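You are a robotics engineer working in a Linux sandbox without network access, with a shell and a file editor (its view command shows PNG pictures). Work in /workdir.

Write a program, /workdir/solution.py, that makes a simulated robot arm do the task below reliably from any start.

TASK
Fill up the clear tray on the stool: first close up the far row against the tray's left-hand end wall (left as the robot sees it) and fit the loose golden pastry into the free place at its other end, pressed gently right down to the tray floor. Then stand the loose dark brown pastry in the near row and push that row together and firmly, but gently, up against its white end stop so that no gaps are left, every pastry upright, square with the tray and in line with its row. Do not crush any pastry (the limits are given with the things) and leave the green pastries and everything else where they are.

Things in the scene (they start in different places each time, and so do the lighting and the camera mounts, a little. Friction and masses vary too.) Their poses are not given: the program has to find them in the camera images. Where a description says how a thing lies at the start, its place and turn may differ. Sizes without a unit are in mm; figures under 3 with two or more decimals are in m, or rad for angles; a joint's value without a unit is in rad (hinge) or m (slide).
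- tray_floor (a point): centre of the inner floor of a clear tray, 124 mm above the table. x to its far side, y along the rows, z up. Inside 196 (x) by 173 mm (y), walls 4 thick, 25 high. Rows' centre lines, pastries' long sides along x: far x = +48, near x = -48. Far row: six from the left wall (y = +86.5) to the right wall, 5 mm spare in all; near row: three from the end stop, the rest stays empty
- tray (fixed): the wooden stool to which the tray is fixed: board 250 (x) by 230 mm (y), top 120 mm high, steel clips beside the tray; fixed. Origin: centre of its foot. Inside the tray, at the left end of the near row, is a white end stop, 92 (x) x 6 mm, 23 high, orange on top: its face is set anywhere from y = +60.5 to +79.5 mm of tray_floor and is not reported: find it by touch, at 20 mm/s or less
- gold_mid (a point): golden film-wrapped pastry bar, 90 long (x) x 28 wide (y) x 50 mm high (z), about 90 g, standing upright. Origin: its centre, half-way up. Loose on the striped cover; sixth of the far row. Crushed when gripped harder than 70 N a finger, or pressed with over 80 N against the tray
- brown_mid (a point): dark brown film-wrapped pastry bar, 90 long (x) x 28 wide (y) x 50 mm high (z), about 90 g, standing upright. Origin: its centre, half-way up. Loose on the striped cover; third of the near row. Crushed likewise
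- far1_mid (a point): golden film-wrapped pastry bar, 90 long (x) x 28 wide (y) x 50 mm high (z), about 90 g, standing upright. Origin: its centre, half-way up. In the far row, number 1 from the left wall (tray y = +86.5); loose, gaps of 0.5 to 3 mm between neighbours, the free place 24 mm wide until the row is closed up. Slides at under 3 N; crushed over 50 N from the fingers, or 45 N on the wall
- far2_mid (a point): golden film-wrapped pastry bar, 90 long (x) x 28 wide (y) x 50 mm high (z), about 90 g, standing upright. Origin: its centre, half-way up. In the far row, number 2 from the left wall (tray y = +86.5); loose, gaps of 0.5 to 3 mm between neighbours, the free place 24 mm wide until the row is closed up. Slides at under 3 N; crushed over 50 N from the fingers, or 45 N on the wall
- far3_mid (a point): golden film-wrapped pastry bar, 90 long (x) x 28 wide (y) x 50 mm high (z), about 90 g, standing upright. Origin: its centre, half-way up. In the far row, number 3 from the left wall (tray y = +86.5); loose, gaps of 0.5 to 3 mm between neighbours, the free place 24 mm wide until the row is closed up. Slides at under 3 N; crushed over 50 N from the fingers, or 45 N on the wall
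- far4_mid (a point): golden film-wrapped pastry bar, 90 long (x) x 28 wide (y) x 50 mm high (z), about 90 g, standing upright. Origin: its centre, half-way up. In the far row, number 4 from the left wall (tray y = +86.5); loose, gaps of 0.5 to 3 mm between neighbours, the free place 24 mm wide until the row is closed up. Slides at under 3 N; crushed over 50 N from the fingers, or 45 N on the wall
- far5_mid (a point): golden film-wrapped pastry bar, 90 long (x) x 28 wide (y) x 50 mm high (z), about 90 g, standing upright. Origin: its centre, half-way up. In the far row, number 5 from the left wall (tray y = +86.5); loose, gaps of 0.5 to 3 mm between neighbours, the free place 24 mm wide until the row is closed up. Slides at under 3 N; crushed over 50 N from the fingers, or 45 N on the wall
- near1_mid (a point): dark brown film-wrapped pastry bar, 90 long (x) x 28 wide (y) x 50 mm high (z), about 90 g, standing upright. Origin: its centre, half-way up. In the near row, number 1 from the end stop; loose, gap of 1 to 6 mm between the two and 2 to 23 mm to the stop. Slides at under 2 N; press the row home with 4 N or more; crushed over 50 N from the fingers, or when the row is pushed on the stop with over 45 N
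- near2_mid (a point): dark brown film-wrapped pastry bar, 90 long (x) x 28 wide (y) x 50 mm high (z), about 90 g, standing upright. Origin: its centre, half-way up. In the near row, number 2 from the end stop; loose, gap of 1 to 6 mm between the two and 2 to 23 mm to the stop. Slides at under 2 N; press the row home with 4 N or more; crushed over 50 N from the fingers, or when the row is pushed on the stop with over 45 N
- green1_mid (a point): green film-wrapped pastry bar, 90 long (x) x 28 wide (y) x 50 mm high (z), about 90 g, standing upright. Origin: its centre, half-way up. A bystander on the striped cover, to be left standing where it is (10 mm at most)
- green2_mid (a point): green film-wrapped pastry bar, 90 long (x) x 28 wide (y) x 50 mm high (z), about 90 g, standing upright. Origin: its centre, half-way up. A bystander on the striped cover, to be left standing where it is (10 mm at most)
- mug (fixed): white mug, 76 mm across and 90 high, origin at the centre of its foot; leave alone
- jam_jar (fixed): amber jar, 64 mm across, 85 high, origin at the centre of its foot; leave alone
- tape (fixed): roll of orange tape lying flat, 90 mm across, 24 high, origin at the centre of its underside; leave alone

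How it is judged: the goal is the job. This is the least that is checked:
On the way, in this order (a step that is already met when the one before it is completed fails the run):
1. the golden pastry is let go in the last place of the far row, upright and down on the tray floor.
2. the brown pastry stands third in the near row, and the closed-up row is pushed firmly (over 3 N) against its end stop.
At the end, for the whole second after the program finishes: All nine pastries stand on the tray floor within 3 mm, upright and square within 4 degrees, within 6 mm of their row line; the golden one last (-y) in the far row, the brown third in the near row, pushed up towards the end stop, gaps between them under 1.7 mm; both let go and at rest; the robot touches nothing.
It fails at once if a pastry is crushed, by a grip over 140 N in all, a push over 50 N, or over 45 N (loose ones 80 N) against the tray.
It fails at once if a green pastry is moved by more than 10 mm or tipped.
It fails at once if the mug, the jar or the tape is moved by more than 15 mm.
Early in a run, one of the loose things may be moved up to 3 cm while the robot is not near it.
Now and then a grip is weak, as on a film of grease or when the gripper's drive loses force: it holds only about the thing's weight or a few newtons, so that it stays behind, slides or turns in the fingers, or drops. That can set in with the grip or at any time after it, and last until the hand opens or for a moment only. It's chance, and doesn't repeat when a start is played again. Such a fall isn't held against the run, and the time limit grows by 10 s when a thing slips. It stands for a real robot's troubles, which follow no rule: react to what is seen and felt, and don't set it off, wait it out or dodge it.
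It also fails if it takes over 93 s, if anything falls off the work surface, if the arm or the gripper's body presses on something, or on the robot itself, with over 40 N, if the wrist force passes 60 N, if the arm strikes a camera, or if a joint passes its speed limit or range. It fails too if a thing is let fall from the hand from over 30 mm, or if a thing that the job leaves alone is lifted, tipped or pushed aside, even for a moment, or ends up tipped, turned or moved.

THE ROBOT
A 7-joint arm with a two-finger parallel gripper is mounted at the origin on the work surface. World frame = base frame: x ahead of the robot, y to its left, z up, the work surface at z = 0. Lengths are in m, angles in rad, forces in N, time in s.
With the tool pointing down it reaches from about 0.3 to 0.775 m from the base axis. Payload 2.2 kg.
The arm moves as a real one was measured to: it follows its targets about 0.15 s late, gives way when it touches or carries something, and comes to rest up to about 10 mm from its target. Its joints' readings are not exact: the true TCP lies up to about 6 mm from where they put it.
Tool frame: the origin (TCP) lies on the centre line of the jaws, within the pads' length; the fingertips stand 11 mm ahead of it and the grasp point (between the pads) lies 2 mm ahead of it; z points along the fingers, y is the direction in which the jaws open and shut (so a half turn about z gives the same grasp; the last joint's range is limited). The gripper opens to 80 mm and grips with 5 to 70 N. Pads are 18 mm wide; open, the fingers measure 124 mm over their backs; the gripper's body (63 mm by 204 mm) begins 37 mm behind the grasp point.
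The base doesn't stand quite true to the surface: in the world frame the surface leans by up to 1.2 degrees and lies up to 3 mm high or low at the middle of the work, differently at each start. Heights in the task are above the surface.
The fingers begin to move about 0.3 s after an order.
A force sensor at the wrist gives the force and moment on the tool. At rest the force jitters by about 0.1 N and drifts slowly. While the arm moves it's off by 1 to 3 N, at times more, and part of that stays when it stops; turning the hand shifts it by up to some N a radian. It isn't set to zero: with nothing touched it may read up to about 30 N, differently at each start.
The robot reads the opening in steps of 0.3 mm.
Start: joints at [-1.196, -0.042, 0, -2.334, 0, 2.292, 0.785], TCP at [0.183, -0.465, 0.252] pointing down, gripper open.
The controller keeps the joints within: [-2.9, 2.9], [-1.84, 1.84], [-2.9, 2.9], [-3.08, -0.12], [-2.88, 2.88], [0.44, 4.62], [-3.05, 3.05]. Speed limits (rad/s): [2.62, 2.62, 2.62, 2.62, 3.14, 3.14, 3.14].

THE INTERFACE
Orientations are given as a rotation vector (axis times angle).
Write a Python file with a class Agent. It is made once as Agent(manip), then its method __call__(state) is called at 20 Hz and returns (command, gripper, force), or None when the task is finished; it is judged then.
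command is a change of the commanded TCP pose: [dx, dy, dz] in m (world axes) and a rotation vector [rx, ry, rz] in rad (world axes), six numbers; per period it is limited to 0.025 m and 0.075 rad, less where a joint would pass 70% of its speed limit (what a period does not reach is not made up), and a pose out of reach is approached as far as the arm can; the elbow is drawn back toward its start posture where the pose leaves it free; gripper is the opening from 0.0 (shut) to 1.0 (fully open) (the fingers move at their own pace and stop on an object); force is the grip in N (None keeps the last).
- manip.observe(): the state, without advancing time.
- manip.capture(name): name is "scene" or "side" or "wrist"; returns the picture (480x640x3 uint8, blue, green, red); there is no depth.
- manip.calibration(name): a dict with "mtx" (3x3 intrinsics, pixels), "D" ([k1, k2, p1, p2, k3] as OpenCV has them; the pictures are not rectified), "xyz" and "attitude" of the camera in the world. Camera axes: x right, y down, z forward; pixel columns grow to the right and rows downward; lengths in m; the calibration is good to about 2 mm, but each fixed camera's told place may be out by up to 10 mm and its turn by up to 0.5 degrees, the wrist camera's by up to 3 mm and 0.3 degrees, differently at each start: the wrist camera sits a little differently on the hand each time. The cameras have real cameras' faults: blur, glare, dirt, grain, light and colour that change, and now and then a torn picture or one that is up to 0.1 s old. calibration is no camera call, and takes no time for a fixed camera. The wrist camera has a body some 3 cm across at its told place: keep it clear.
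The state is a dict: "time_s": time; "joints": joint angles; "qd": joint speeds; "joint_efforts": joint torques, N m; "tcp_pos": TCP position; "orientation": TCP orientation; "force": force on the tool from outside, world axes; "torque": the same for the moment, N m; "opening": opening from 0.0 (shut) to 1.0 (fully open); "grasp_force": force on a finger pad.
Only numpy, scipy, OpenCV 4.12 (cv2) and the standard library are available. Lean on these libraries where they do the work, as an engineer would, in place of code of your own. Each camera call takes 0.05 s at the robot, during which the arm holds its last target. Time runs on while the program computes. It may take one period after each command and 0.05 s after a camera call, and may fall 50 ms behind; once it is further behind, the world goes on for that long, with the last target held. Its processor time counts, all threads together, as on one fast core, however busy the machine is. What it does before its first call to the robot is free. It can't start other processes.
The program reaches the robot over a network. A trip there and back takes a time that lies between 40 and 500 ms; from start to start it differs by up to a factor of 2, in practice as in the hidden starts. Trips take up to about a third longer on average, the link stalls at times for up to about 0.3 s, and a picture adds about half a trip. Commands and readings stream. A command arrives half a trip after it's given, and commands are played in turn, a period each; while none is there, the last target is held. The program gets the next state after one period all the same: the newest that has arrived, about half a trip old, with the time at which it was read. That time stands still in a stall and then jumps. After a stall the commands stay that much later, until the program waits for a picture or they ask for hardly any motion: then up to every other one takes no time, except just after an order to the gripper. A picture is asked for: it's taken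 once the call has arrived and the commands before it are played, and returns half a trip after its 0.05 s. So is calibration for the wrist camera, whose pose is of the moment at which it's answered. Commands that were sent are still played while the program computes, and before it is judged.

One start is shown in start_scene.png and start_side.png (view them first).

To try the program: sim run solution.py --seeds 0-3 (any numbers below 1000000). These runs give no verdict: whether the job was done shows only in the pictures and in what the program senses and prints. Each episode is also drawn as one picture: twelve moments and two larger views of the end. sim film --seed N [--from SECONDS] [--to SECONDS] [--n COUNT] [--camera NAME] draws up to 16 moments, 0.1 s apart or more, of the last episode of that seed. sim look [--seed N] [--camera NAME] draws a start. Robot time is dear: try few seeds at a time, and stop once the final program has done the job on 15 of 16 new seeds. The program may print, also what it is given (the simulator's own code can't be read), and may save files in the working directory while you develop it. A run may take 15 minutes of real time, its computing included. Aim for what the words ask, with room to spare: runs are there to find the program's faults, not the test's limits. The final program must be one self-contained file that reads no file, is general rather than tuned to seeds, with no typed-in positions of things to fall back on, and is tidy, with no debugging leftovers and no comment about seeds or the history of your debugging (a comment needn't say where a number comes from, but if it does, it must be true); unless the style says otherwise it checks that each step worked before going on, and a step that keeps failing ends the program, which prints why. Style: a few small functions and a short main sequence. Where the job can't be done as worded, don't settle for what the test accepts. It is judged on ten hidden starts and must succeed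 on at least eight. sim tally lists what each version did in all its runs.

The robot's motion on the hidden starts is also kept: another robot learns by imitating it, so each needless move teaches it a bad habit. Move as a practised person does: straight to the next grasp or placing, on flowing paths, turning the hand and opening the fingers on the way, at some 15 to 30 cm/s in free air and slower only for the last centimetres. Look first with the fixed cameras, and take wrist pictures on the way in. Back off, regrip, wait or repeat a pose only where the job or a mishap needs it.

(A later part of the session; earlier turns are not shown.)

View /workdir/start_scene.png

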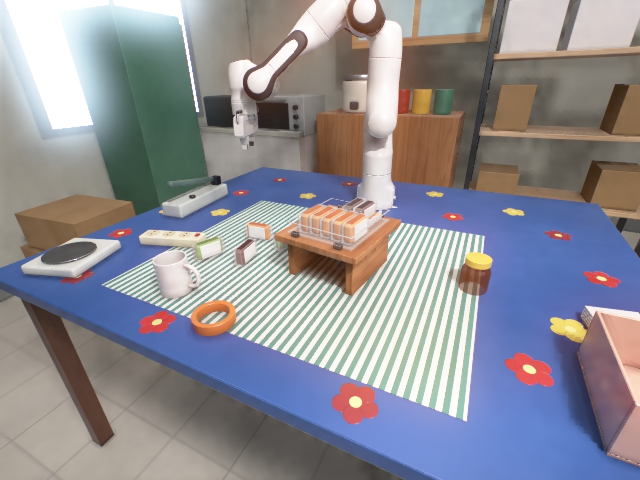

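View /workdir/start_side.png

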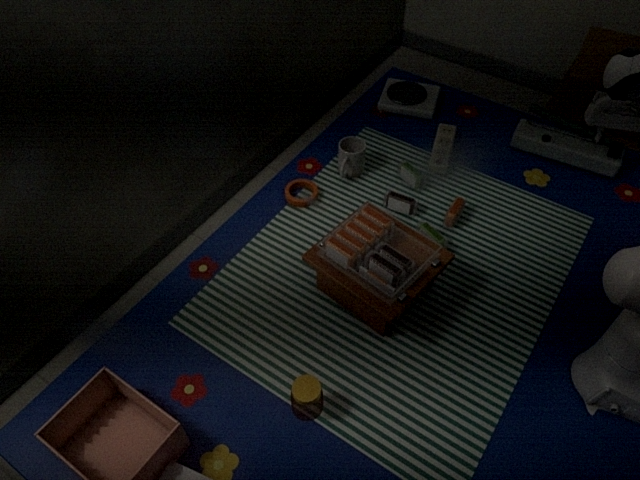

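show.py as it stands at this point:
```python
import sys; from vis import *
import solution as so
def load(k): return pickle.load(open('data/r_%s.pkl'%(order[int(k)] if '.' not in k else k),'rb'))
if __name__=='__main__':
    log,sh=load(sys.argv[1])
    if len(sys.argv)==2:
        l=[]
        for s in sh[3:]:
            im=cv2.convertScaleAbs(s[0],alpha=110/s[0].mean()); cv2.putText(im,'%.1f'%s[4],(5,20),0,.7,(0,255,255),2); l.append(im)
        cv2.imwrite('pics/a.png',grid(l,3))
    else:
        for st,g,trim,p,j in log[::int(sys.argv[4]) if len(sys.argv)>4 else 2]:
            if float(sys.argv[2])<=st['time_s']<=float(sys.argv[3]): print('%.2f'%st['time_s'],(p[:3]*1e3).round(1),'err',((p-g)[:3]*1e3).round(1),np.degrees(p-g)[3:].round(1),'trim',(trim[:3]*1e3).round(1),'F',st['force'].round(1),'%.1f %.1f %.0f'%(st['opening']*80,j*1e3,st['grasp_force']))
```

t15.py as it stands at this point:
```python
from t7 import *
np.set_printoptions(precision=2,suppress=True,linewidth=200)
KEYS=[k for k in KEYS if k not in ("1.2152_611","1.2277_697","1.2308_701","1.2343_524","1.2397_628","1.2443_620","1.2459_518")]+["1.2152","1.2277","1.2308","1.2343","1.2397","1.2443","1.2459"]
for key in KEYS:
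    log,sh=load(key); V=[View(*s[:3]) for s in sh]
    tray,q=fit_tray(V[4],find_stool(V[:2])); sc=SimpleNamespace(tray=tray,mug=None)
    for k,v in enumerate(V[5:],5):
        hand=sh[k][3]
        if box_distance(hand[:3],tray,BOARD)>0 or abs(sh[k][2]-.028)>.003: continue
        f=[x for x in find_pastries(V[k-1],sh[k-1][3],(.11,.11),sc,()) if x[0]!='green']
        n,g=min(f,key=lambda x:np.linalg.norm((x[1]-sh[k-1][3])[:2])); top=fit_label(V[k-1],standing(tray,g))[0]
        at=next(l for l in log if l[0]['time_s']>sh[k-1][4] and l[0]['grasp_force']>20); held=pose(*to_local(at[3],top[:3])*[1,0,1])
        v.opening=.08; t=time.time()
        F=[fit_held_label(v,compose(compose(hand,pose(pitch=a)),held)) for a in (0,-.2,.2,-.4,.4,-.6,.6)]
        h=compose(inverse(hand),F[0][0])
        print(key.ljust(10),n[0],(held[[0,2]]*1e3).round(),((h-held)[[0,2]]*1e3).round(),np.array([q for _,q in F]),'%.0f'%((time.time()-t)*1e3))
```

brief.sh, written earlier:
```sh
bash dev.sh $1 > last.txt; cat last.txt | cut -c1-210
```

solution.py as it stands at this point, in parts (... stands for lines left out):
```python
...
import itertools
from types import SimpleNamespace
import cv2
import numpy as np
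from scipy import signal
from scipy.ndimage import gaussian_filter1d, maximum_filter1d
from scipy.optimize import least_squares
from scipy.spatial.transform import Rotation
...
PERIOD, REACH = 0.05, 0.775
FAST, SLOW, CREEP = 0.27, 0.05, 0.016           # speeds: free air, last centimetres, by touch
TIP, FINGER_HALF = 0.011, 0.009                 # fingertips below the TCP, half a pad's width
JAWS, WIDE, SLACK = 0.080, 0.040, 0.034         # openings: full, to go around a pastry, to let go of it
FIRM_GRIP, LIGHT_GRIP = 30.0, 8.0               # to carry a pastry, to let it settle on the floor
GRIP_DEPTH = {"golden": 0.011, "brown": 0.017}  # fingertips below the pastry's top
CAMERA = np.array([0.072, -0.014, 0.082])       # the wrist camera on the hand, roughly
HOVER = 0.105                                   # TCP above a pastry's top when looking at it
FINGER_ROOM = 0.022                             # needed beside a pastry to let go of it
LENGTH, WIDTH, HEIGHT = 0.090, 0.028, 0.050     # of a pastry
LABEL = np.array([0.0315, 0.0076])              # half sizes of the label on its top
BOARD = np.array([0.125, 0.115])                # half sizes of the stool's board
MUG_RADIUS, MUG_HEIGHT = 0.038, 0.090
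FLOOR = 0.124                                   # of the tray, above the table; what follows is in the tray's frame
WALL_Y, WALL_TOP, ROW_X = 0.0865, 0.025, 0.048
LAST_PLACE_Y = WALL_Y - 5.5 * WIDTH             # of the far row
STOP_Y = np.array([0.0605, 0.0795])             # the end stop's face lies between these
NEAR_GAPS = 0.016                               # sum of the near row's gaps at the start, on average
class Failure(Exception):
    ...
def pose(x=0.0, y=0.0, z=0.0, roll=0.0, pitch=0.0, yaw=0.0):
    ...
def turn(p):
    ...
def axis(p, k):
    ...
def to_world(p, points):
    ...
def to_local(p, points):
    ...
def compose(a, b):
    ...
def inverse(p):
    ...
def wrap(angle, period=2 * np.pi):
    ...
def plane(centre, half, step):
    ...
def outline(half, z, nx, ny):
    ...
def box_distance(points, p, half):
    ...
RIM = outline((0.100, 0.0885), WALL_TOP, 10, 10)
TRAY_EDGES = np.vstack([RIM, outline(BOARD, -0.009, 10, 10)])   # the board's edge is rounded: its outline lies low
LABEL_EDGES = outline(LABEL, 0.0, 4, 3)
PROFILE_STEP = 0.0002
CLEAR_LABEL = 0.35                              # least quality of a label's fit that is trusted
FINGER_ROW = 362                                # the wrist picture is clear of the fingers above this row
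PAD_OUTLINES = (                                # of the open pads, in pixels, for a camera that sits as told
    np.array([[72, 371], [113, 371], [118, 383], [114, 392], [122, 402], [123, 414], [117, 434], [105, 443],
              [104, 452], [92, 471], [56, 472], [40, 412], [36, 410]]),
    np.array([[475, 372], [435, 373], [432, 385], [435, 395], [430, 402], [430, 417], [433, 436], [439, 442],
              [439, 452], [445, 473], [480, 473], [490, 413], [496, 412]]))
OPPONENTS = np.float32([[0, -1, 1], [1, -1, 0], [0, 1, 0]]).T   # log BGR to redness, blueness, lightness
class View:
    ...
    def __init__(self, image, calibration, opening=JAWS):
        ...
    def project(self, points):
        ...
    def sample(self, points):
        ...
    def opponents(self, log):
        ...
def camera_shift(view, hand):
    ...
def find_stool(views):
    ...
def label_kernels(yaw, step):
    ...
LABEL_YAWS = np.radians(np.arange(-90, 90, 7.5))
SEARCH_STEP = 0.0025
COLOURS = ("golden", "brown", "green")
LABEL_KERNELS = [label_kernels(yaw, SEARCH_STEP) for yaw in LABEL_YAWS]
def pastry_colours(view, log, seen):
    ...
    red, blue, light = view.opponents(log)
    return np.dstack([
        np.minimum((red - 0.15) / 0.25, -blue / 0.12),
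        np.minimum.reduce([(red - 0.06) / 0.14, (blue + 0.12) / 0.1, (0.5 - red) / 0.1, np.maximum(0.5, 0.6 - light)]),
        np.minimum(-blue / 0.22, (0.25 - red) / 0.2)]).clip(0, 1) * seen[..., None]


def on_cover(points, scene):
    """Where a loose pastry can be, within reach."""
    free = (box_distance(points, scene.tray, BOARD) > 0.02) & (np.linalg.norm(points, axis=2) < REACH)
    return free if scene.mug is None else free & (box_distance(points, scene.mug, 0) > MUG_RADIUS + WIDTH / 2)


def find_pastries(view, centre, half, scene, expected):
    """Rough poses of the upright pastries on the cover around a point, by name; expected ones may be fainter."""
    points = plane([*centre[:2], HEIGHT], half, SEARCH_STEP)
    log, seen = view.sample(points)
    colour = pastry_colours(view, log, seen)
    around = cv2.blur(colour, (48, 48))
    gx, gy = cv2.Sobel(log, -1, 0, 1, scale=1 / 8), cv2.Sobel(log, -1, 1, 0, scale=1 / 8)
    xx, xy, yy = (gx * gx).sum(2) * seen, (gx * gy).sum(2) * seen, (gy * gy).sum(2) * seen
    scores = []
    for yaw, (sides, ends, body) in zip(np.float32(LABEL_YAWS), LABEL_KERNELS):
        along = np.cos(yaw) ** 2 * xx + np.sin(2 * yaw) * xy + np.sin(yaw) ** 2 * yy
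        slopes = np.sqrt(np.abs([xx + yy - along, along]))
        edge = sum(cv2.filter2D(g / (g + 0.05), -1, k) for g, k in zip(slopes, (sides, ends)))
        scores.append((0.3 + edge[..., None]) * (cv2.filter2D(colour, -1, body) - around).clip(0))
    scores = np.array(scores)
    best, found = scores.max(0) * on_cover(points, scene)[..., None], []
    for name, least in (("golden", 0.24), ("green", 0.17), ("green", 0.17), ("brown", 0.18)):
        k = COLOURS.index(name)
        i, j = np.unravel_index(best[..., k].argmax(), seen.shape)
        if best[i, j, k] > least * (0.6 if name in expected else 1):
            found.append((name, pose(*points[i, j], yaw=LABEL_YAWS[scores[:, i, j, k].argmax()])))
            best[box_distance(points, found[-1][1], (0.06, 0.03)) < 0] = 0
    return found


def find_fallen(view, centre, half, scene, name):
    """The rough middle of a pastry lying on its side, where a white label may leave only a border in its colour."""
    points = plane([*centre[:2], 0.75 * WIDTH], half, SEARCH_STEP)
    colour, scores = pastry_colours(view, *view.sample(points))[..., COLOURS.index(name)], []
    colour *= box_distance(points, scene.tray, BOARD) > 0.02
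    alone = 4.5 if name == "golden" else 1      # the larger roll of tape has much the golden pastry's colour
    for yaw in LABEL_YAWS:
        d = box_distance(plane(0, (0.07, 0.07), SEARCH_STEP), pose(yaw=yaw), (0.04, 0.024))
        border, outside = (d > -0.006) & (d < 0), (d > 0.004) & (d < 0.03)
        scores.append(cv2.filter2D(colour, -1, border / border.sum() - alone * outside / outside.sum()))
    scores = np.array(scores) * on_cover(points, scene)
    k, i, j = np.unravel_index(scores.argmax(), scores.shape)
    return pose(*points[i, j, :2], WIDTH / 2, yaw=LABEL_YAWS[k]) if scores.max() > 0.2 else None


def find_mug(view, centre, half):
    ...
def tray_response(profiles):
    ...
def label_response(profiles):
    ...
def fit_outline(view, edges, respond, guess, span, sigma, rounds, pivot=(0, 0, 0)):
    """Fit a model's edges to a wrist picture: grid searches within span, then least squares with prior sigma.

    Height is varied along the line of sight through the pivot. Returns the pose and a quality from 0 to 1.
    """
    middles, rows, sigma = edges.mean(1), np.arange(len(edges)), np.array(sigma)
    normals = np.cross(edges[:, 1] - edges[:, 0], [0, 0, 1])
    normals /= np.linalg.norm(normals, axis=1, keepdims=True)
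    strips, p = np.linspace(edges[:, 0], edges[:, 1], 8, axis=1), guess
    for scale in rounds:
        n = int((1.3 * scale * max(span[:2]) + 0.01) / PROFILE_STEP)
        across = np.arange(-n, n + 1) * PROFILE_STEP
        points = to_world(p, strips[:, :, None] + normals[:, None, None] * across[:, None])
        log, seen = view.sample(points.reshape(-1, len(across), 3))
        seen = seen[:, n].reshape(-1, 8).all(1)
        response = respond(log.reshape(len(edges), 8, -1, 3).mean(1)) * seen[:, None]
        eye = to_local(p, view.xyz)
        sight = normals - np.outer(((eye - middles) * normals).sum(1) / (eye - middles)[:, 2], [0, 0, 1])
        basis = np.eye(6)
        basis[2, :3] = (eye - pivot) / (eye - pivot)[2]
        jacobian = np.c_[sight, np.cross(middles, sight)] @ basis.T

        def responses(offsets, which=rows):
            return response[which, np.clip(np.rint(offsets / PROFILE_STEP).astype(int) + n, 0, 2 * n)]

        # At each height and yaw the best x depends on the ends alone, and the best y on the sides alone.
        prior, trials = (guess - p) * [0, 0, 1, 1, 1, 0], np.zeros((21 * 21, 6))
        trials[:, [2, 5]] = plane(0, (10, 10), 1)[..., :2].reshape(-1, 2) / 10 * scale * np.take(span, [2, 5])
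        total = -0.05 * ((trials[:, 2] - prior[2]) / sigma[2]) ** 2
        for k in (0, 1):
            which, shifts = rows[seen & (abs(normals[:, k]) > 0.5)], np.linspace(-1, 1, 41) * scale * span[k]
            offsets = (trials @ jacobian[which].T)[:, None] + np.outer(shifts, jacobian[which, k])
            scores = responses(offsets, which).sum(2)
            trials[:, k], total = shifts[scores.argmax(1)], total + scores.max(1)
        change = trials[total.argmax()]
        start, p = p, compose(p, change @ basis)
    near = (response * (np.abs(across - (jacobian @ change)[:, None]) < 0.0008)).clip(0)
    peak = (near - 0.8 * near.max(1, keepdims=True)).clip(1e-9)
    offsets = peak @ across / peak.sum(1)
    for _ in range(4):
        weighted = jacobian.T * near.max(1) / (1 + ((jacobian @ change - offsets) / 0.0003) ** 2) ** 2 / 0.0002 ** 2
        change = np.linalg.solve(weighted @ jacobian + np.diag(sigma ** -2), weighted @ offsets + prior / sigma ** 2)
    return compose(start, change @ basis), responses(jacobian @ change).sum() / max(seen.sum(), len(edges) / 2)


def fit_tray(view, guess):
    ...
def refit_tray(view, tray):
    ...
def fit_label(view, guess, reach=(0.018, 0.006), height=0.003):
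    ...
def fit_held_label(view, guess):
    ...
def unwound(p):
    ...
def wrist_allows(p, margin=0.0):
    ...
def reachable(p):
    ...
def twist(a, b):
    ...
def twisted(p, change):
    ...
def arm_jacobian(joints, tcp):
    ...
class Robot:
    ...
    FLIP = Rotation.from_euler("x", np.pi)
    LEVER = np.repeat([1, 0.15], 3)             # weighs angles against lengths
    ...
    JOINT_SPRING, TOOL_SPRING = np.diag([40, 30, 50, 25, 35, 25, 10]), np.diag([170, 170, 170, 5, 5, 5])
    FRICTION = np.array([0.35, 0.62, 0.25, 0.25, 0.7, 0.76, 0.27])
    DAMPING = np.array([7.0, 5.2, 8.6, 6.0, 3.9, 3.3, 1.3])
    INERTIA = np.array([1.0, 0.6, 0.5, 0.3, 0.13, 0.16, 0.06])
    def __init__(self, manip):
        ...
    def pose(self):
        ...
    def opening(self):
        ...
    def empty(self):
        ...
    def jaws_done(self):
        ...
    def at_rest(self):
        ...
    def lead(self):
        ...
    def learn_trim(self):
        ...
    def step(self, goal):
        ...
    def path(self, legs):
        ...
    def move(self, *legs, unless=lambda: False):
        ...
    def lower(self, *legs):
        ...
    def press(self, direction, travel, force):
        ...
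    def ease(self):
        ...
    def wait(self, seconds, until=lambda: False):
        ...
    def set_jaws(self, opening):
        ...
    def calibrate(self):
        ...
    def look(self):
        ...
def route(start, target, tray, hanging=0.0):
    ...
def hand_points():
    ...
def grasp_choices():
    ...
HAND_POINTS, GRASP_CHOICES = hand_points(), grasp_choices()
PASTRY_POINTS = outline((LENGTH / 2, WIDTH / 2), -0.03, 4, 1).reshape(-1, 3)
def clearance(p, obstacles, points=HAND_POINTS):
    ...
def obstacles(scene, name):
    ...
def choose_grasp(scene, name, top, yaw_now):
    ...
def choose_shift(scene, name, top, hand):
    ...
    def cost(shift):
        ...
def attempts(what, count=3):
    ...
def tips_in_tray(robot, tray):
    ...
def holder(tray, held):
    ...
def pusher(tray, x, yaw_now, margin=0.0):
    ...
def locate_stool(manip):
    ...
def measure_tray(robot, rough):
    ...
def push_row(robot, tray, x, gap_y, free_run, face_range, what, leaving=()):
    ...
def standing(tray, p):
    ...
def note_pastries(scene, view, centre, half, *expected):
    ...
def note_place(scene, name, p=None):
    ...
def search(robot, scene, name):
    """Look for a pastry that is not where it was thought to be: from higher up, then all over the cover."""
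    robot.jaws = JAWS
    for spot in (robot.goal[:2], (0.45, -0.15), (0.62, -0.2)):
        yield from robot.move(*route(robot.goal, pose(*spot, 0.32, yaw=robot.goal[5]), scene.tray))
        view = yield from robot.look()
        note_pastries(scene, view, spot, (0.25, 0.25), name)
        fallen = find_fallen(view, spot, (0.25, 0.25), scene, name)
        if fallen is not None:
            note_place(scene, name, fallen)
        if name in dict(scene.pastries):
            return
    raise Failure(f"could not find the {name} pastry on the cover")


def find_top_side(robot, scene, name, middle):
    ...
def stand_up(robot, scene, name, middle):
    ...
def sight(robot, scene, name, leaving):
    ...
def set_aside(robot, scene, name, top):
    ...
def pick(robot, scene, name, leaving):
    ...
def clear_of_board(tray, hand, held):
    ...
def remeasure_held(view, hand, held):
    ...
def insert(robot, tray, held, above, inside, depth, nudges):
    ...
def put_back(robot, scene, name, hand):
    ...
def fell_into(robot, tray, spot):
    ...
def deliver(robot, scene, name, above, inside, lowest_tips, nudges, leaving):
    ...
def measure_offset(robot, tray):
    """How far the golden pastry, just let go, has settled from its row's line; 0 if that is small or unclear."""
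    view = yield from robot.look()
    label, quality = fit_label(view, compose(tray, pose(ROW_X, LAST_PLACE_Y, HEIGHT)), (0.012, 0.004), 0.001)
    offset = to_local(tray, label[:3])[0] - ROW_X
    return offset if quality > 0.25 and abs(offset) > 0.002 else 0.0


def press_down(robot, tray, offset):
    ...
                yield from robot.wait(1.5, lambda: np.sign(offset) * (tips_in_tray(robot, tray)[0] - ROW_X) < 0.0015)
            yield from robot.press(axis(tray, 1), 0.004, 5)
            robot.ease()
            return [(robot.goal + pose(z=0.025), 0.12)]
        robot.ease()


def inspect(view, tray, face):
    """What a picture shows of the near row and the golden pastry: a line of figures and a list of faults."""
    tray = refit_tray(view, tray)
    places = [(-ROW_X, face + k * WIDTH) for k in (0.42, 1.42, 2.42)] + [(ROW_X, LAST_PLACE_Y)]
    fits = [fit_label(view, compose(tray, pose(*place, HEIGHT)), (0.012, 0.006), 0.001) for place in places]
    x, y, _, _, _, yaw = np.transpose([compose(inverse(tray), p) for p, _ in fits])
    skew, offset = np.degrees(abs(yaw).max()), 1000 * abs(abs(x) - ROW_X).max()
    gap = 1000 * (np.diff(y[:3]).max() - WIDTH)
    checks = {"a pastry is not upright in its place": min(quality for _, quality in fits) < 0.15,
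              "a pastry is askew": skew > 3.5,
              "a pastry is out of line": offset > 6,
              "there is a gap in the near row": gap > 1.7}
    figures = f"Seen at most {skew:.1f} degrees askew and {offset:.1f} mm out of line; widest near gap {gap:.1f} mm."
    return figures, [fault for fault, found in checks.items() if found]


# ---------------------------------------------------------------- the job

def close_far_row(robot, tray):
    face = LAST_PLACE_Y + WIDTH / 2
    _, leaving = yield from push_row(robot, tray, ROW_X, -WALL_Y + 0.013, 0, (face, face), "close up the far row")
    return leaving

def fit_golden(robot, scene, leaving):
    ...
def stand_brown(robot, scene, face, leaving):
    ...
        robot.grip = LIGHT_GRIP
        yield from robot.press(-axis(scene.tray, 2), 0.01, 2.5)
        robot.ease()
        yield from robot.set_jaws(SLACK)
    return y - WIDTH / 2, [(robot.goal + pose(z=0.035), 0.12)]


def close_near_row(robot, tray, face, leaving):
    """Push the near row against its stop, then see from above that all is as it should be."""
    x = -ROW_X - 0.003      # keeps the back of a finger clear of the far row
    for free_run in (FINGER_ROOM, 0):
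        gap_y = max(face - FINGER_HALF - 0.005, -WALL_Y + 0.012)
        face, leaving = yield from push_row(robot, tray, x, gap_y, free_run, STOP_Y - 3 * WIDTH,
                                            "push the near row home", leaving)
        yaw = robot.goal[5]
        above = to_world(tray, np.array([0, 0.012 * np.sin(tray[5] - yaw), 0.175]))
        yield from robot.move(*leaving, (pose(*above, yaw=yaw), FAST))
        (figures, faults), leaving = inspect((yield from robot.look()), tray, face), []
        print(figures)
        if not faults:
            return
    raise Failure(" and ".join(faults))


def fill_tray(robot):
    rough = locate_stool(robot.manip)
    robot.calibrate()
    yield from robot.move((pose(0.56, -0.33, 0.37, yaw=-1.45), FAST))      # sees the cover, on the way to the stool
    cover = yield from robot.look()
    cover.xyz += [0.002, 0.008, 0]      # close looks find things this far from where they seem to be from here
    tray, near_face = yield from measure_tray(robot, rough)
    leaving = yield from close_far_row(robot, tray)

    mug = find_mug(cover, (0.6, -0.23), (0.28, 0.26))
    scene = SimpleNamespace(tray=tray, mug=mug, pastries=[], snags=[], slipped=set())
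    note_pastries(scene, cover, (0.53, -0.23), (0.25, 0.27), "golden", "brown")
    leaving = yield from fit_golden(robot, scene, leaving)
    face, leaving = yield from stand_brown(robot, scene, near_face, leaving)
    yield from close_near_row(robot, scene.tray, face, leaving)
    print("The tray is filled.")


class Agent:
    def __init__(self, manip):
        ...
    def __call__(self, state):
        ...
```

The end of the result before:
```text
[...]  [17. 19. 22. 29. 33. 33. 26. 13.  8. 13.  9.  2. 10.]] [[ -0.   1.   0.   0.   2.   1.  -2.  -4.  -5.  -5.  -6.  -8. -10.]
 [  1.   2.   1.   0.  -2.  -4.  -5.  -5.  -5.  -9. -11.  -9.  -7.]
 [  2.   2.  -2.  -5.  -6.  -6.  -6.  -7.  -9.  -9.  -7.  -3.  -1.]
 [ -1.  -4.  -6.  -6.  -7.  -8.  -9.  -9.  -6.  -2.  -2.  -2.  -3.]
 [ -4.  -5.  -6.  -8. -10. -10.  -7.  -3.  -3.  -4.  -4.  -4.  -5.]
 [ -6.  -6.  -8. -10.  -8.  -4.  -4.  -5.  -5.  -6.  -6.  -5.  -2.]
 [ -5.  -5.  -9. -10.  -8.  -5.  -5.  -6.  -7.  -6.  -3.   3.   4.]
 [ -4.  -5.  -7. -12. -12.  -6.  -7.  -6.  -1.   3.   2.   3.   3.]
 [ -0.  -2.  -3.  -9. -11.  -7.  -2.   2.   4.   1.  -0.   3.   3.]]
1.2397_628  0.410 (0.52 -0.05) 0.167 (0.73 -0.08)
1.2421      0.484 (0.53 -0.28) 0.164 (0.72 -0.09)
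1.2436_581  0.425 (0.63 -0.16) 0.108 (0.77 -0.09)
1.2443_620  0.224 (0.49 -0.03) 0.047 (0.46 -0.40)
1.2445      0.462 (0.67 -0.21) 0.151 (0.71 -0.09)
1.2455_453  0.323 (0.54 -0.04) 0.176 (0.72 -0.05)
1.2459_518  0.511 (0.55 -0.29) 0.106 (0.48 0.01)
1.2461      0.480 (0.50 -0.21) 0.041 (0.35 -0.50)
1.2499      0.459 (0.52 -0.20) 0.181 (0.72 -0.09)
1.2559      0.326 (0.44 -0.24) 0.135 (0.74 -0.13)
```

```bash
cd /workdir && python3 - <<'E'
s=open('solution.py').read()
def rep(a,b):
    global s
    assert s.count(a)==1,a
    s=s.replace(a,b)
rep('(0.6 if name in expected else 1)','(0.45 if name in expected else 1)')
rep('''def on_cover(points, scene):
    """Where a loose pastry can be, within reach."""
    free = (box_distance(points, scene.tray, BOARD) > 0.02) & (np.linalg.norm(points, axis=2) < REACH)
''','''def on_cover(view, points, scene):
    """Where a loose pastry can be, within reach and not hidden by the stool."""
    rays = points - view.xyz
    at_board = view.xyz + rays * (scene.tray[2] - view.xyz[2]) / rays[..., 2:]
    free = (box_distance(points, scene.tray, BOARD) > 0.02) & (box_distance(at_board, scene.tray, BOARD) > 0)
    free &= np.linalg.norm(points, axis=2) < REACH
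''')
rep('scores.max(0) * on_cover(points, scene)','scores.max(0) * on_cover(view, points, scene)')
rep('np.array(scores) * on_cover(points, scene)','np.array(scores) * on_cover(view, points, scene)')
rep('''    colour *= box_distance(points, scene.tray, BOARD) > 0.02
''','''    colour *= clear_of_stool(view, points, scene.tray)
''')
rep('''def on_cover(view, points, scene):
    """Where a loose pastry can be, within reach and not hidden by the stool."""
    rays = points - view.xyz
    at_board = view.xyz + rays * (scene.tray[2] - view.xyz[2]) / rays[..., 2:]
    free = (box_distance(points, scene.tray, BOARD) > 0.02) & (box_distance(at_board, scene.tray, BOARD) > 0)
    free &= np.linalg.norm(points, axis=2) < REACH
''','''def clear_of_stool(view, points, tray):
    """Which points are neither under the stool's board nor hidden by it."""
    rays = points - view.xyz
    at_board = view.xyz + rays * (tray[2] - view.xyz[2]) / rays[..., 2:]
    return (box_distance(points, tray, BOARD) > 0.02) & (box_distance(at_board, tray, BOARD) > 0)


def on_cover(view, points, scene):
    """Where a loose pastry can be seen, within reach."""
    free = clear_of_stool(view, points, scene.tray) & (np.linalg.norm(points, axis=2) < REACH)
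''')
rep('''    """Look for a pastry that is not where it was thought to be: from higher up, then all over the cover."""
    robot.jaws = JAWS
    for spot in (robot.goal[:2], (0.45, -0.15), (0.62, -0.2)):
''','''    """Look for a missing pastry from higher up: first where it has slipped, if it has, then all over the cover."""
    robot.jaws, slipped = JAWS, name in scene.slipped
    for spot in [robot.goal[:2]] * slipped + [(0.6, -0.2), (0.45, -0.15)]:
''')
rep('''        fallen = find_fallen(view, spot, (0.25, 0.25), scene, name)
''','''        fallen = find_fallen(view, spot, (0.25, 0.25), scene, name) if slipped else None
''')
open('solution.py','w').write(s)
E
awk 'length>120' solution.py; python3 t11.py | awk '{print $1,$2,$3,$5,$7}' | awk '$5<0.42 || $3=="none"'; python3 t11.py | wc -l; python3 - <<'E'
from show import *; from solution import *
log,sh=load('1.2373_371'); V=[View(*s[:3]) for s in sh]; tray,q=fit_tray(V[4],find_stool(V[:2]))
sc=SimpleNamespace(tray=tray,pastries=[],snags=[],slipped=set(),mug=None)
print([(n,p[:2].round(2)) for n,p in find_pastries(V[3],(.53,-.23),(.25,.27),sc,('golden','brown'))])
for k in range(5,11): print(k,find_fallen(V[k],sh[k][3][:2],(.25,.25),sc,'golden'),[(n,p[:2].round(2)) for n,p in find_pastries(V[k],sh[k][3],(.25,.25),sc,('golden',)) if n=='golden'])
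E
```

```text
1.2373_371 6 none  
69
[('golden', array([ 0.6, -0.1])), ('green', array([ 0.51, -0.25])), ('green', array([ 0.44, -0.12])), ('brown', array([ 0.56, -0.17]))]
5 None []
6 None []
7 None []
8 None []
9 None []
10 None []
```

```bash
cd /workdir && cp solution.py v14.py; sim run solution.py --seeds 224-227 | sed 's/peaks (.*limit)/peaks/'
```

```text
seed 224: ran (41.7 s, 0.86 s of it while the program computed)
  peaks: {'wrist_N': 10.1, 'joint_speed': 0.4}
  printed:
    Seen at most 0.6 degrees askew and 1.5 mm out of line; widest near gap -0.0 mm.
    The tray is filled.
seed 225: ran (45.27 s, 0.83 s of it while the program computed)
  peaks: {'wrist_N': 10.54, 'joint_speed': 0.3}
  printed:
    Seen at most 1.1 degrees askew and 2.1 mm out of line; widest near gap -0.1 mm.
    The tray is filled.
seed 226: ran (41.94 s, 0.88 s of it while the program computed)
  peaks: {'wrist_N': 10.23, 'joint_speed': 0.45}
  printed:
    Seen at most 0.3 degrees askew and 2.6 mm out of line; widest near gap 0.8 mm.
    The tray is filled.
seed 227: ran (52.06 s, 0.88 s of it while the program computed)
  peaks: {'wrist_N': 10.7, 'joint_speed': 0.4}
  printed:
    Seen at most 1.3 degrees askew and 11.0 mm out of line; widest near gap 0.1 mm.
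    Seen at most 0.8 degrees askew and 10.8 mm out of line; widest near gap 0.1 mm.
    Stopped: a pastry is out of line.
seed 224 drawn, picture: /workdir/pics/film_124_224.png
seed 225 drawn, picture: /workdir/pics/film_124_225.png
seed 226 drawn, picture: /workdir/pics/film_124_226.png
seed 227 drawn, picture: /workdir/pics/film_124_227.png
4 run
```

View /workdir/pics/film_124_227.png

```bash
cd /workdir && sim film --seed 227 --from 16 --to 25 --n 16 --camera wrist; cp pics/$(ls -t pics | head -1) pics/b.png
```

View /workdir/pics/b.png

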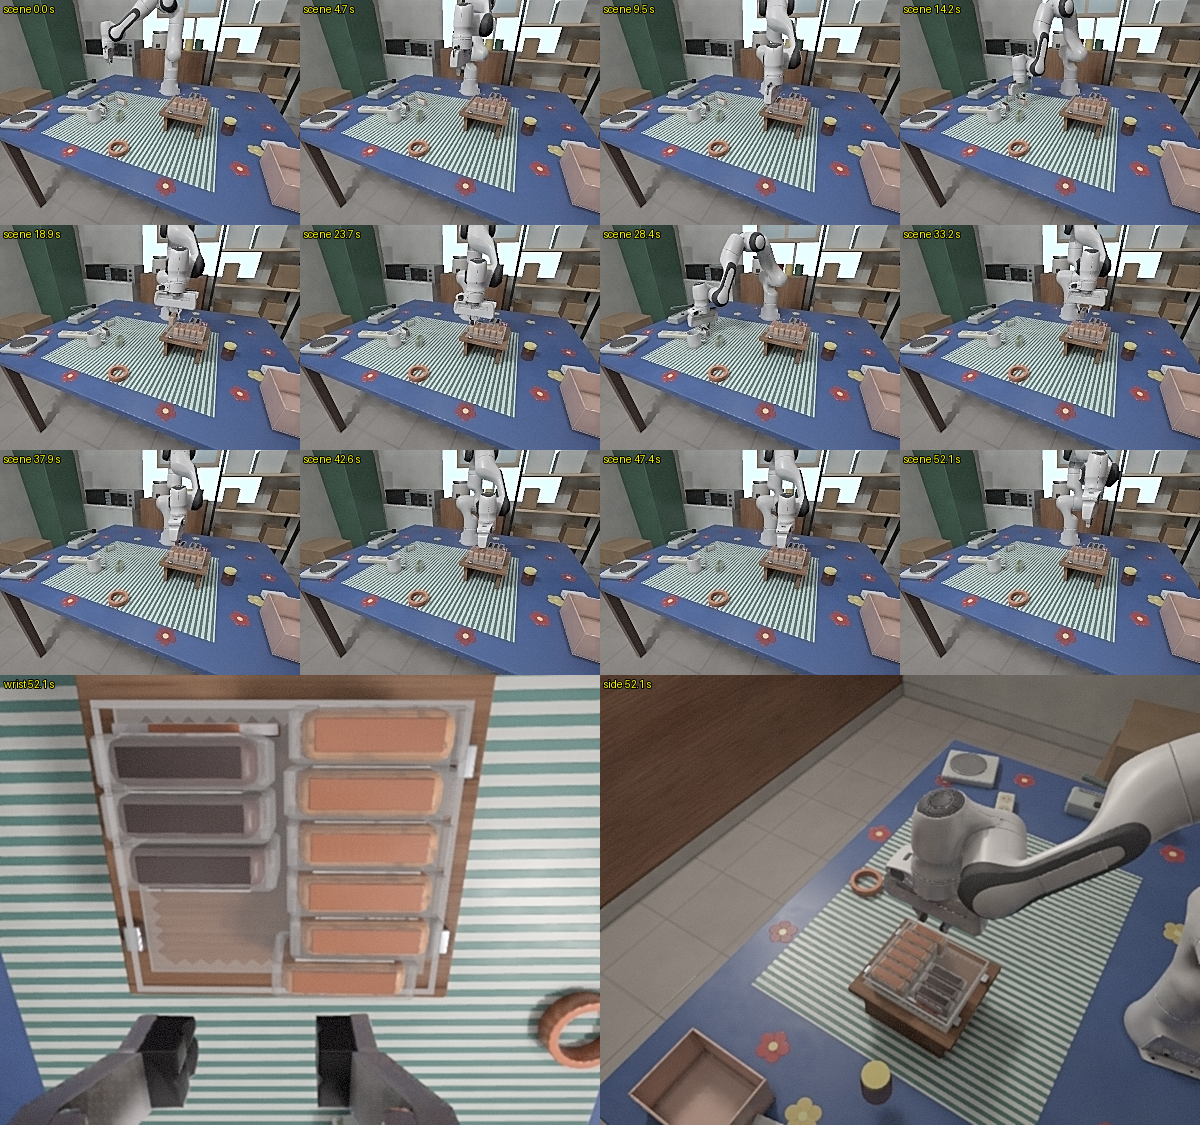

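```text
picture: /workdir/pics/part_13_227.png
```

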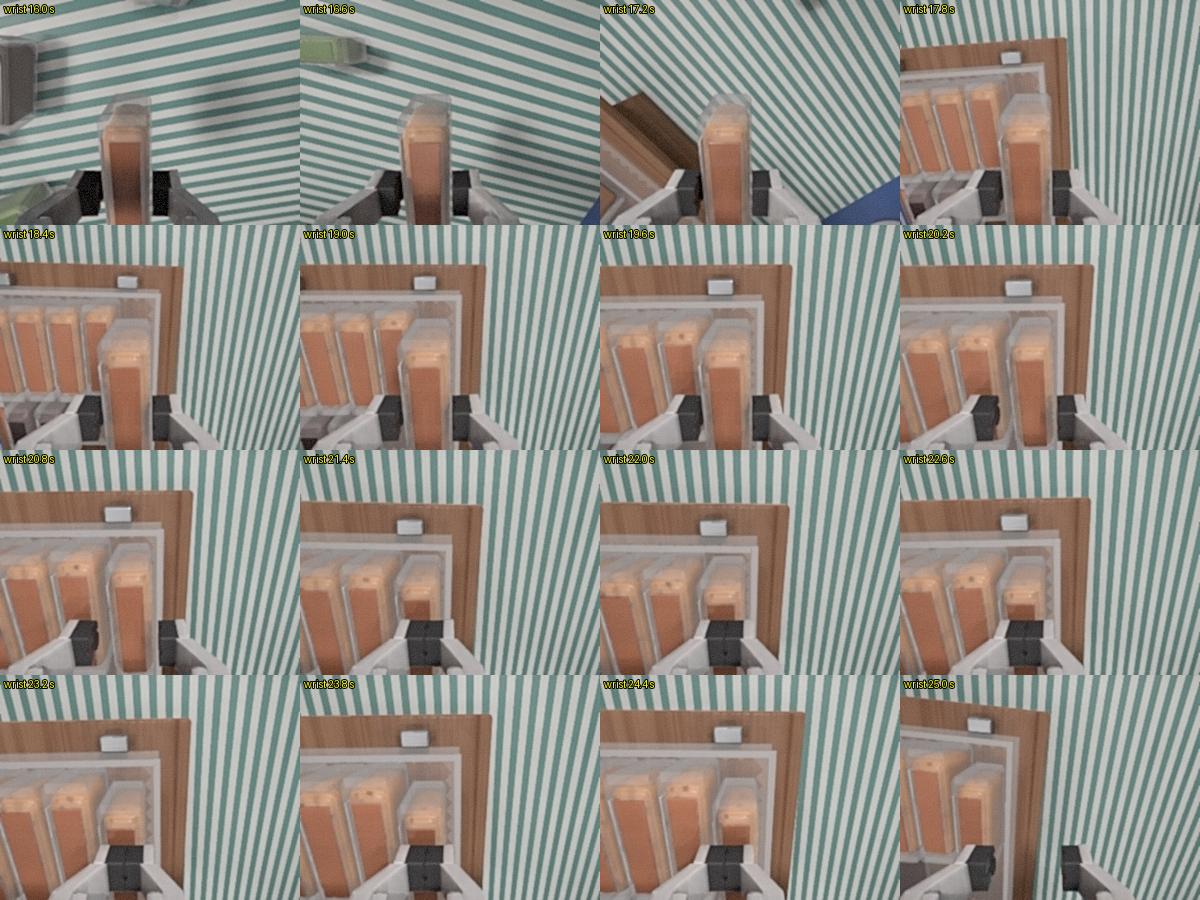

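```bash
cd /workdir && bash brief.sh 227; cat > t17.py <<'E'
from show import *; from solution import *; import glob
np.set_printoptions(precision=1,suppress=True,linewidth=200)
out=[]
for f in sorted(glob.glob('data/r_*_*.pkl')):
    key=f[7:-4]; log,sh=load(key); V=[View(*s[:3]) for s in sh]; tray,q=fit_tray(V[4],find_stool(V[:2]))
    for k in range(6,len(V)-1):
        l=to_local(tray,sh[k][3][:3])
        if not(abs(sh[k][2]-.034)<.002 and l[2]<.08 and box_distance(sh[k][3][:3],tray,BOARD)<0): continue
        tray=refit_tray(V[k-1],tray); v=V[k]
        p,q=fit_label(v,compose(tray,pose(ROW_X,LAST_PLACE_Y,HEIGHT)),(.012,.004),.001); print(key,to_local(tray,p[:3])*1e3,'%.2f'%q)
        print('   ',[(round(to_local(tray,a[:3])[0]*1e3-48,1),round(float(b),2)) for a,b in (fit_label(v,compose(tray,pose(ROW_X+d,LAST_PLACE_Y,HEIGHT)),(.002,.004),.001) for d in np.arange(-.012,.0121,.004))])
        Z=3; im=cv2.resize(cv2.convertScaleAbs(sh[k][0],alpha=140/sh[k][0].mean()),None,fx=Z,fy=Z,interpolation=cv2.INTER_CUBIC)
        for e in LABEL_EDGES:
            for u in ((v.project(to_world(p,e))+.5)*Z-.5).round().astype(int): cv2.circle(im,tuple(u),2,(0,255,0),-1)
        out.append(im[650:,660:980])
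cv2.imwrite('pics/a.png',grid(out,6))
E
python3 t17.py
```

View /workdir/pics/a.png

```text
seed 227: ran (54.35 s, 1.04 s of it while the program computed)
  peaks: {'wrist_N': 10.76, 'joint_speed': 0.4}
  printed:
    28.77 DIP 10.7606 27.6343
    29.57 The brown pastry slipped or would not go in.
    47.41 Seen at most 1.0 degrees askew and 7.4 mm out of line; widest near gap 0.1 mm.
    52.89 Seen at most 0.6 degrees askew and 7.4 mm out of line; widest near gap 0.5 mm.
    52.89 Stopped: a pastry is out of line.
    52.89 key 1.2407_255
1 run
1.2154_454 [ 40.3 -65.7  49.4] 0.66
    [(np.float64(-11.1), 0.48), (np.float64(-7.7), 0.67), (np.float64(-7.7), 0.67), (np.float64(1.8), 0.42), (np.float64(1.8), 0.42), (np.float64(7.1), 0.42), (np.float64(11.4), 0.27)]
1.2177_371 [ 44.8 -66.3  49.3] 0.57
    [(np.float64(-10.3), 0.47), (np.float64(-10.3), 0.47), (np.float64(-3.2), 0.57), (np.float64(-3.2), 0.57), (np.float64(5.9), 0.4), (np.float64(5.9), 0.4), (np.float64(11.4), 0.38)]
1.2299_487 [ 51.3 -66.3  49.4] 0.67
    [(np.float64(-14.8), 0.19), (np.float64(-10.2), 0.37), (np.float64(-1.7), 0.38), (np.float64(3.2), 0.67), (np.float64(3.4), 0.66), (np.float64(3.5), 0.66), (np.float64(13.3), 0.48)]
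1.2373_371 [ 50.2 -70.3  49.7] 0.61
    [(np.float64(-15.4), 0.44), (np.float64(-5.4), 0.27), (np.float64(-1.0), 0.32), (np.float64(2.2), 0.61), (np.float64(2.2), 0.61), (np.float64(10.7), 0.39), (np.float64(10.7), 0.39)]
1.2407_255 [ 50.5 -69.8  49.8] 0.33
    [(np.float64(-9.8), 0.4), (np.float64(-5.2), 0.48), (np.float64(-5.2), 0.49), (np.float64(1.8), 0.34), (np.float64(4.1), 0.33), (np.float64(9.7), 0.28), (np.float64(11.0), 0.25)]
1.2436_581 [ 50.  -69.9  48.2] 0.63
    [(np.float64(-14.4), 0.45), (np.float64(-5.8), 0.44), (np.float64(-4.3), 0.47), (np.float64(2.4), 0.57), (np.float64(2.0), 0.64), (np.float64(4.2), 0.51), (np.float64(12.5), 0.43)]
1.2455_453 [ 52.2 -67.1  49.5] 0.58
    [(np.float64(-11.2), 0.33), (np.float64(-10.6), 0.32), (np.float64(-3.6), 0.3), (np.float64(0.8), 0.4), (np.float64(4.3), 0.57), (np.float64(4.3), 0.57), (np.float64(13.8), 0.46)]
```

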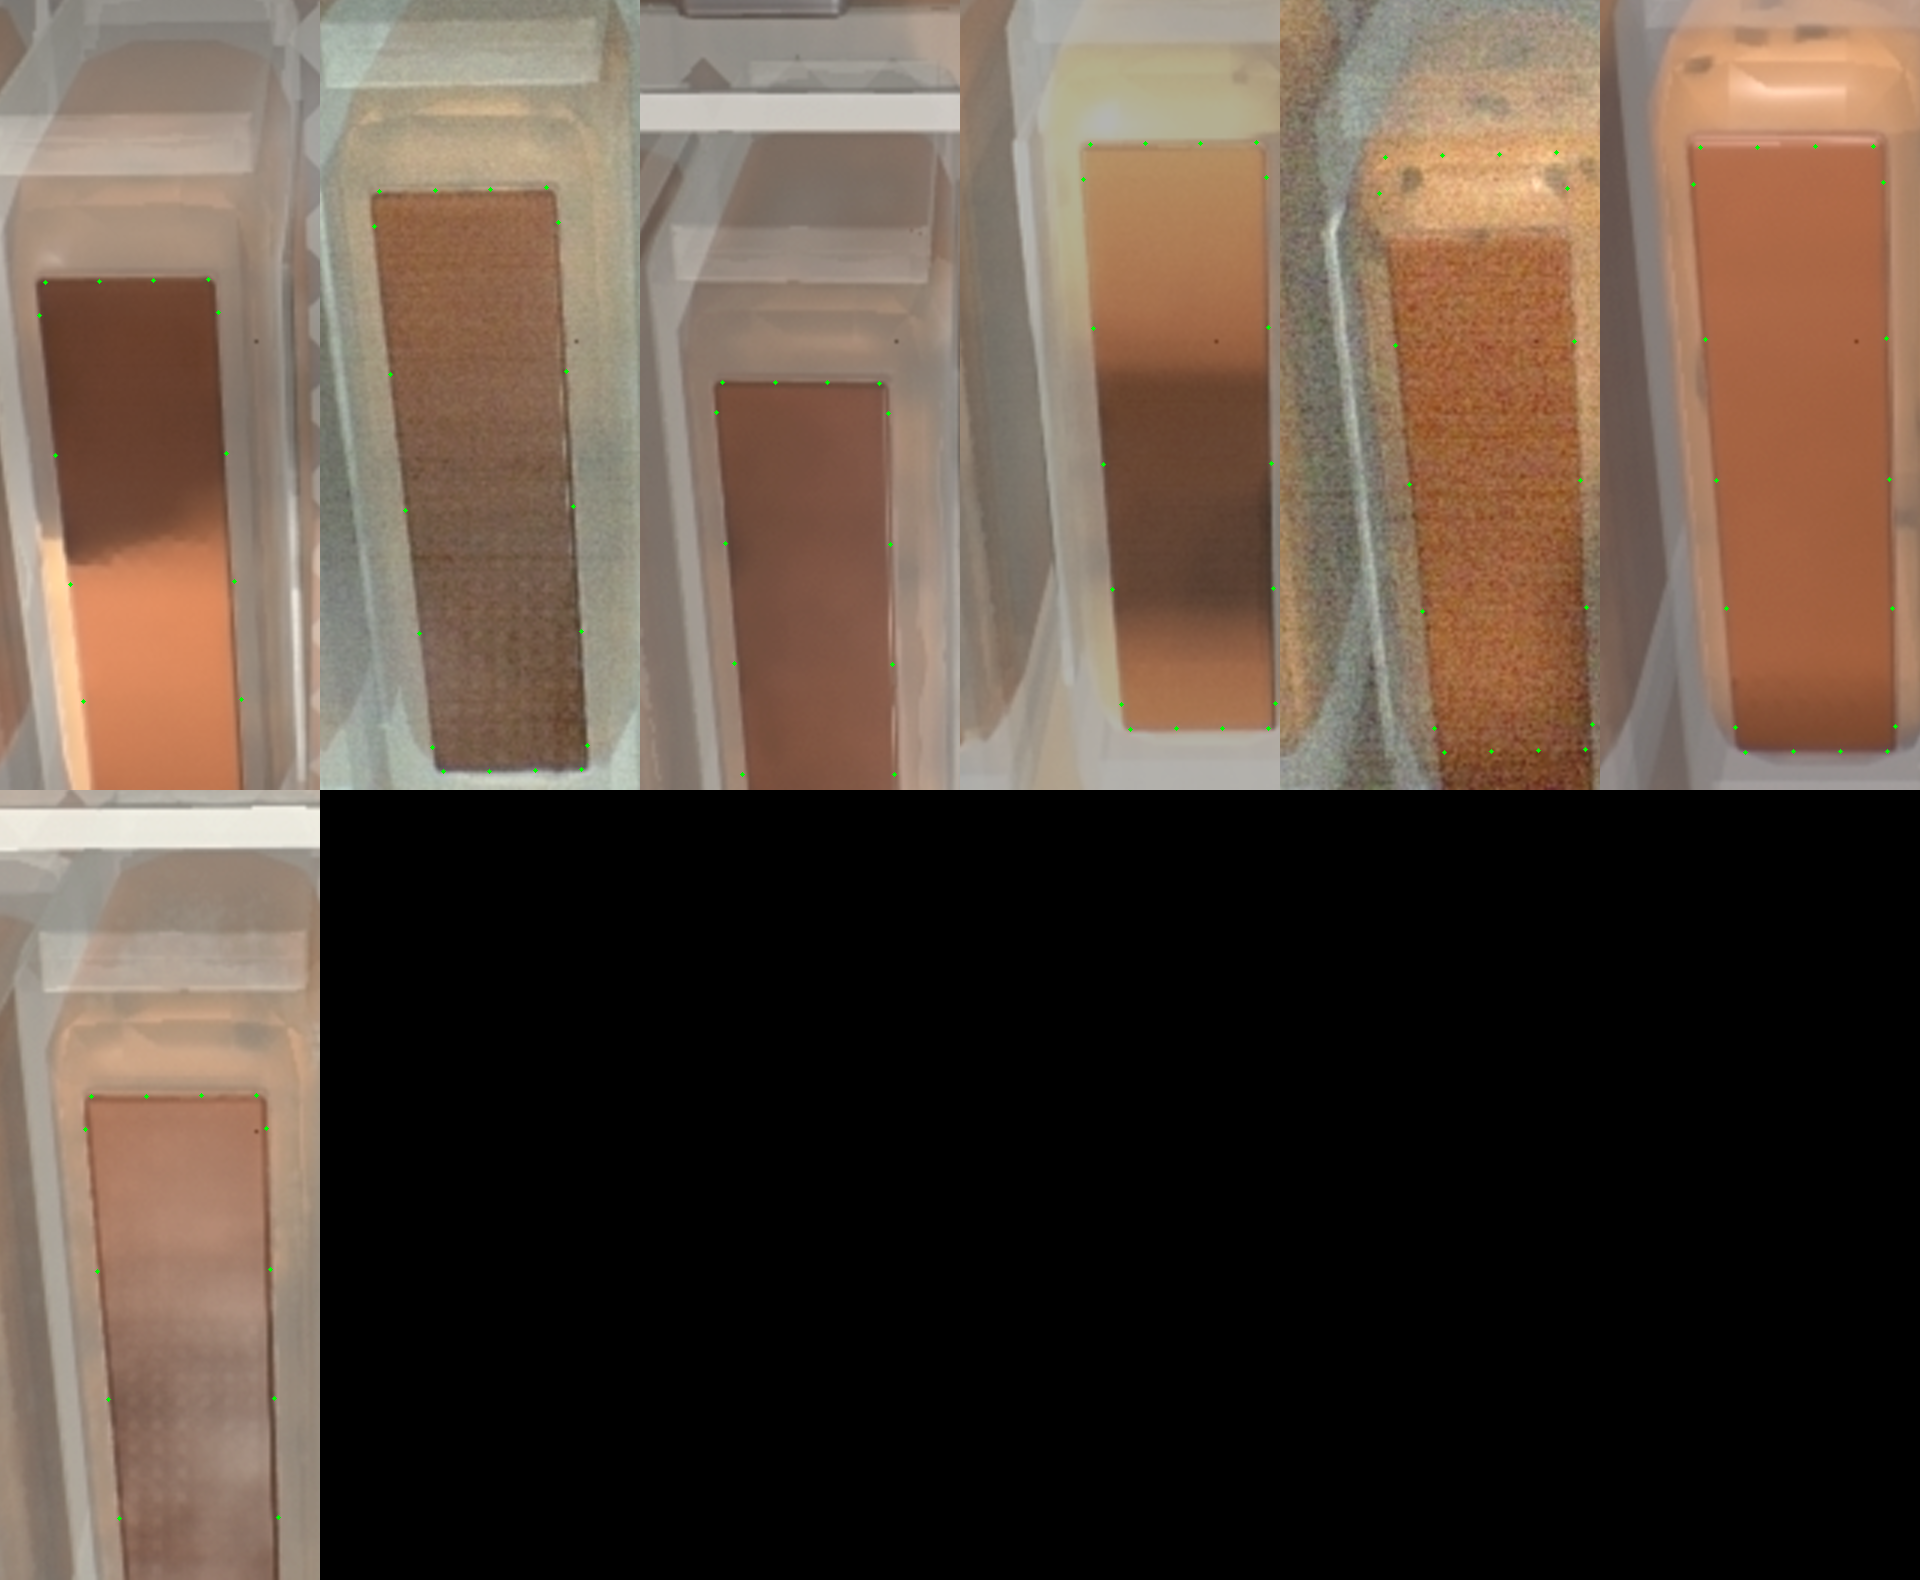

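```bash
cd /workdir && python3 t11.py > before.txt; python3 t10.py "[(0,0)]" | tail -2; python3 - <<'E'
s=open('solution.py').read()
def rep(a,b):
    global s
    assert s.count(a)==1,a
    s=s.replace(a,b)
rep('''        log, seen = view.sample(points.reshape(-1, len(across), 3))
        seen = seen[:, n].reshape(-1, 8).all(1)
        response = respond(log.reshape(len(edges), 8, -1, 3).mean(1)) * seen[:, None]
''','''        log, visible = view.sample(points.reshape(-1, len(across), 3))
        visible = visible.reshape(len(edges), 8, -1).all(1)
        seen = visible[:, n]
        response = respond(log.reshape(len(edges), 8, -1, 3).mean(1)) * visible * seen[:, None]
''')
rep('''    label, quality = fit_label(view, compose(tray, pose(ROW_X, LAST_PLACE_Y, HEIGHT)), (0.012, 0.004), 0.001)
    offset = to_local(tray, label[:3])[0] - ROW_X
    return offset if quality > 0.25 and abs(offset) > 0.002 else 0.0
''','''    guesses = [compose(tray, pose(ROW_X + x, LAST_PLACE_Y, HEIGHT)) for x in (0.002, -0.006)]
    label, quality = max((fit_label(view, p, (0.004, 0.004), 0.001) for p in guesses), key=lambda fit: fit[1])
    offset = to_local(tray, label[:3])[0] - ROW_X
    return offset if quality > 0.45 and abs(offset) > 0.002 else 0.0
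''')
a=s.index('def inspect('); b=s.index('# ---------------------------------------------------------------- the job')
s=s[:a]+'''def inspect(robot, tray, face, leaving):
    """See the near row and the golden pastry from above; return the faults and the golden one's offset from line."""
    yaw = robot.goal[5]
    above = to_world(tray, np.array([0, 0.012 * np.sin(tray[5] - yaw), 0.175]))
    yield from robot.move(*leaving, (pose(*above, yaw=yaw), FAST))
    view = yield from robot.look()
    tray = refit_tray(view, tray)
    places = [(-ROW_X, face + k * WIDTH) for k in (0.42, 1.42, 2.42)] + [(ROW_X, LAST_PLACE_Y)]
    fits = [fit_label(view, compose(tray, pose(*place, HEIGHT)), (0.012, 0.006), 0.001) for place in places]
    x, y, _, _, _, yaws = np.transpose([compose(inverse(tray), p) for p, _ in fits])
    skew, offset = np.degrees(abs(yaws).max()), 1000 * abs(abs(x) - ROW_X).max()
    gap = 1000 * max(0, np.diff(y[:3]).max() - WIDTH)
    print(f"Seen at most {skew:.1f} degrees askew and {offset:.1f} mm out of line; widest near gap {gap:.1f} mm.")
    checks = {"a pastry is not upright in its place": min(quality for _, quality in fits) < 0.15,
              "a pastry is askew": skew > 3.5,
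              "a pastry is out of line": offset > 5.5,
              "there is a gap in the near row": gap > 1.7}
    return [fault for fault, found in checks.items() if found], x[3] - ROW_X


'''+s[b:]
a=s.index('def close_near_row('); b=s.index('def fill_tray(')
s=s[:a]+'''def close_near_row(robot, tray, face, free_run, leaving=()):
    x = -ROW_X - 0.003      # keeps the back of a finger clear of the far row
    gap_y = max(face - FINGER_HALF - 0.005, -WALL_Y + 0.012)
    return (yield from push_row(robot, tray, x, gap_y, free_run, STOP_Y - 3 * WIDTH, "push the near row home", leaving))


def check_tray(robot, tray, face, leaving):
    """See that all is as it should be; if not, slide the golden pastry into line or push the near row again."""
    for tries_left in (2, 1, 0):
        faults, offset = yield from inspect(robot, tray, face, leaving)
        if not faults:
            return
        if not tries_left:
            raise Failure(" and ".join(faults))
        if abs(offset) > 0.005:
            robot.jaws, over = 0.0, compose(tray, pose(ROW_X + offset, LAST_PLACE_Y - 0.004, HEIGHT + TIP + 0.006))
            yield from robot.move((over + pose(z=0.03), FAST), (over, SLOW))
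            leaving = yield from press_down(robot, tray, offset)
        else:
            face, leaving = yield from close_near_row(robot, tray, face, 0)


'''+s[b:]
rep('''    yield from close_near_row(robot, scene.tray, face, leaving)
''','''    face, leaving = yield from close_near_row(robot, scene.tray, face, FINGER_ROOM, leaving)
    yield from check_tray(robot, scene.tray, face, leaving)
''')
rep('''    yaw = robot.goal[5]
    above = to_world(tray, np.array([0, 0.012''','''    robot.jaws, yaw = SLACK, pusher(tray, -ROW_X, robot.goal[5])(0, 0)[5]
    above = to_world(tray, np.array([0, 0.012''')
open('solution.py','w').write(s)
E
awk 'length>120' solution.py; python3 t11.py > after.txt; paste <(awk '{print $1,$2,$5,$7}' before.txt) <(awk '{print $5,$7}' after.txt) | awk '($3-$5)^2>0.3 || ($4-$6)^2>0.002'; python3 t10.py "[(0,0)]" | tail -2
sed -i 's/p,q=fit_label(v,compose(tray,pose(ROW_X,LAST_PLACE_Y,HEIGHT)),(.012,.004),.001)/p,q=max((fit_label(v,compose(tray,pose(ROW_X+x,LAST_PLACE_Y,HEIGHT)),(.004,.004),.001) for x in (.002,-.006)),key=lambda f:f[1])/; /np.arange(-.012/d' t17.py; python3 t17.py; python3 t15.py | awk '{print $1,$2,$5,$6,$7,$8,$9}' | head -70 | column -c 200
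```

```text
28 [ -1.   48.   -2.2 127.2   4.5  -0.8   1.   -2.4  -0.4  -3.1  -0.4   0.4   0.9   2.9   0.9   1. ]
   [0.  3.1 5.2 2.9 0.3 0.8 0.6 2.  1.8 1.8 1.  0.7 3.1 2.3 2.2 0. ]
1.2179 7 -3.6 0.63	-3.7 0.68
28 [ -1.   48.   -2.2 127.2   4.5  -0.8   1.   -2.4  -0.4  -3.1  -0.4   0.4   0.9   2.9   0.9   1. ]
   [0.  3.1 5.3 2.9 0.3 0.8 0.6 2.  1.8 1.8 1.  0.7 3.1 2.3 2.2 0. ]
1.2154_454 [ 40.3 -65.6  49.4] 0.67
1.2177_371 [ 44.8 -66.3  49.3] 0.58
1.2299_487 [ 51.3 -66.3  49.4] 0.67
1.2373_371 [ 50.2 -70.3  49.7] 0.61
1.2407_255 [ 42.8 -69.9  49.6] 0.49
1.2436_581 [ 50.  -69.9  48.3] 0.63
1.2455_453 [ 52.3 -67.1  49.6] 0.57
bash: column: command not found
```

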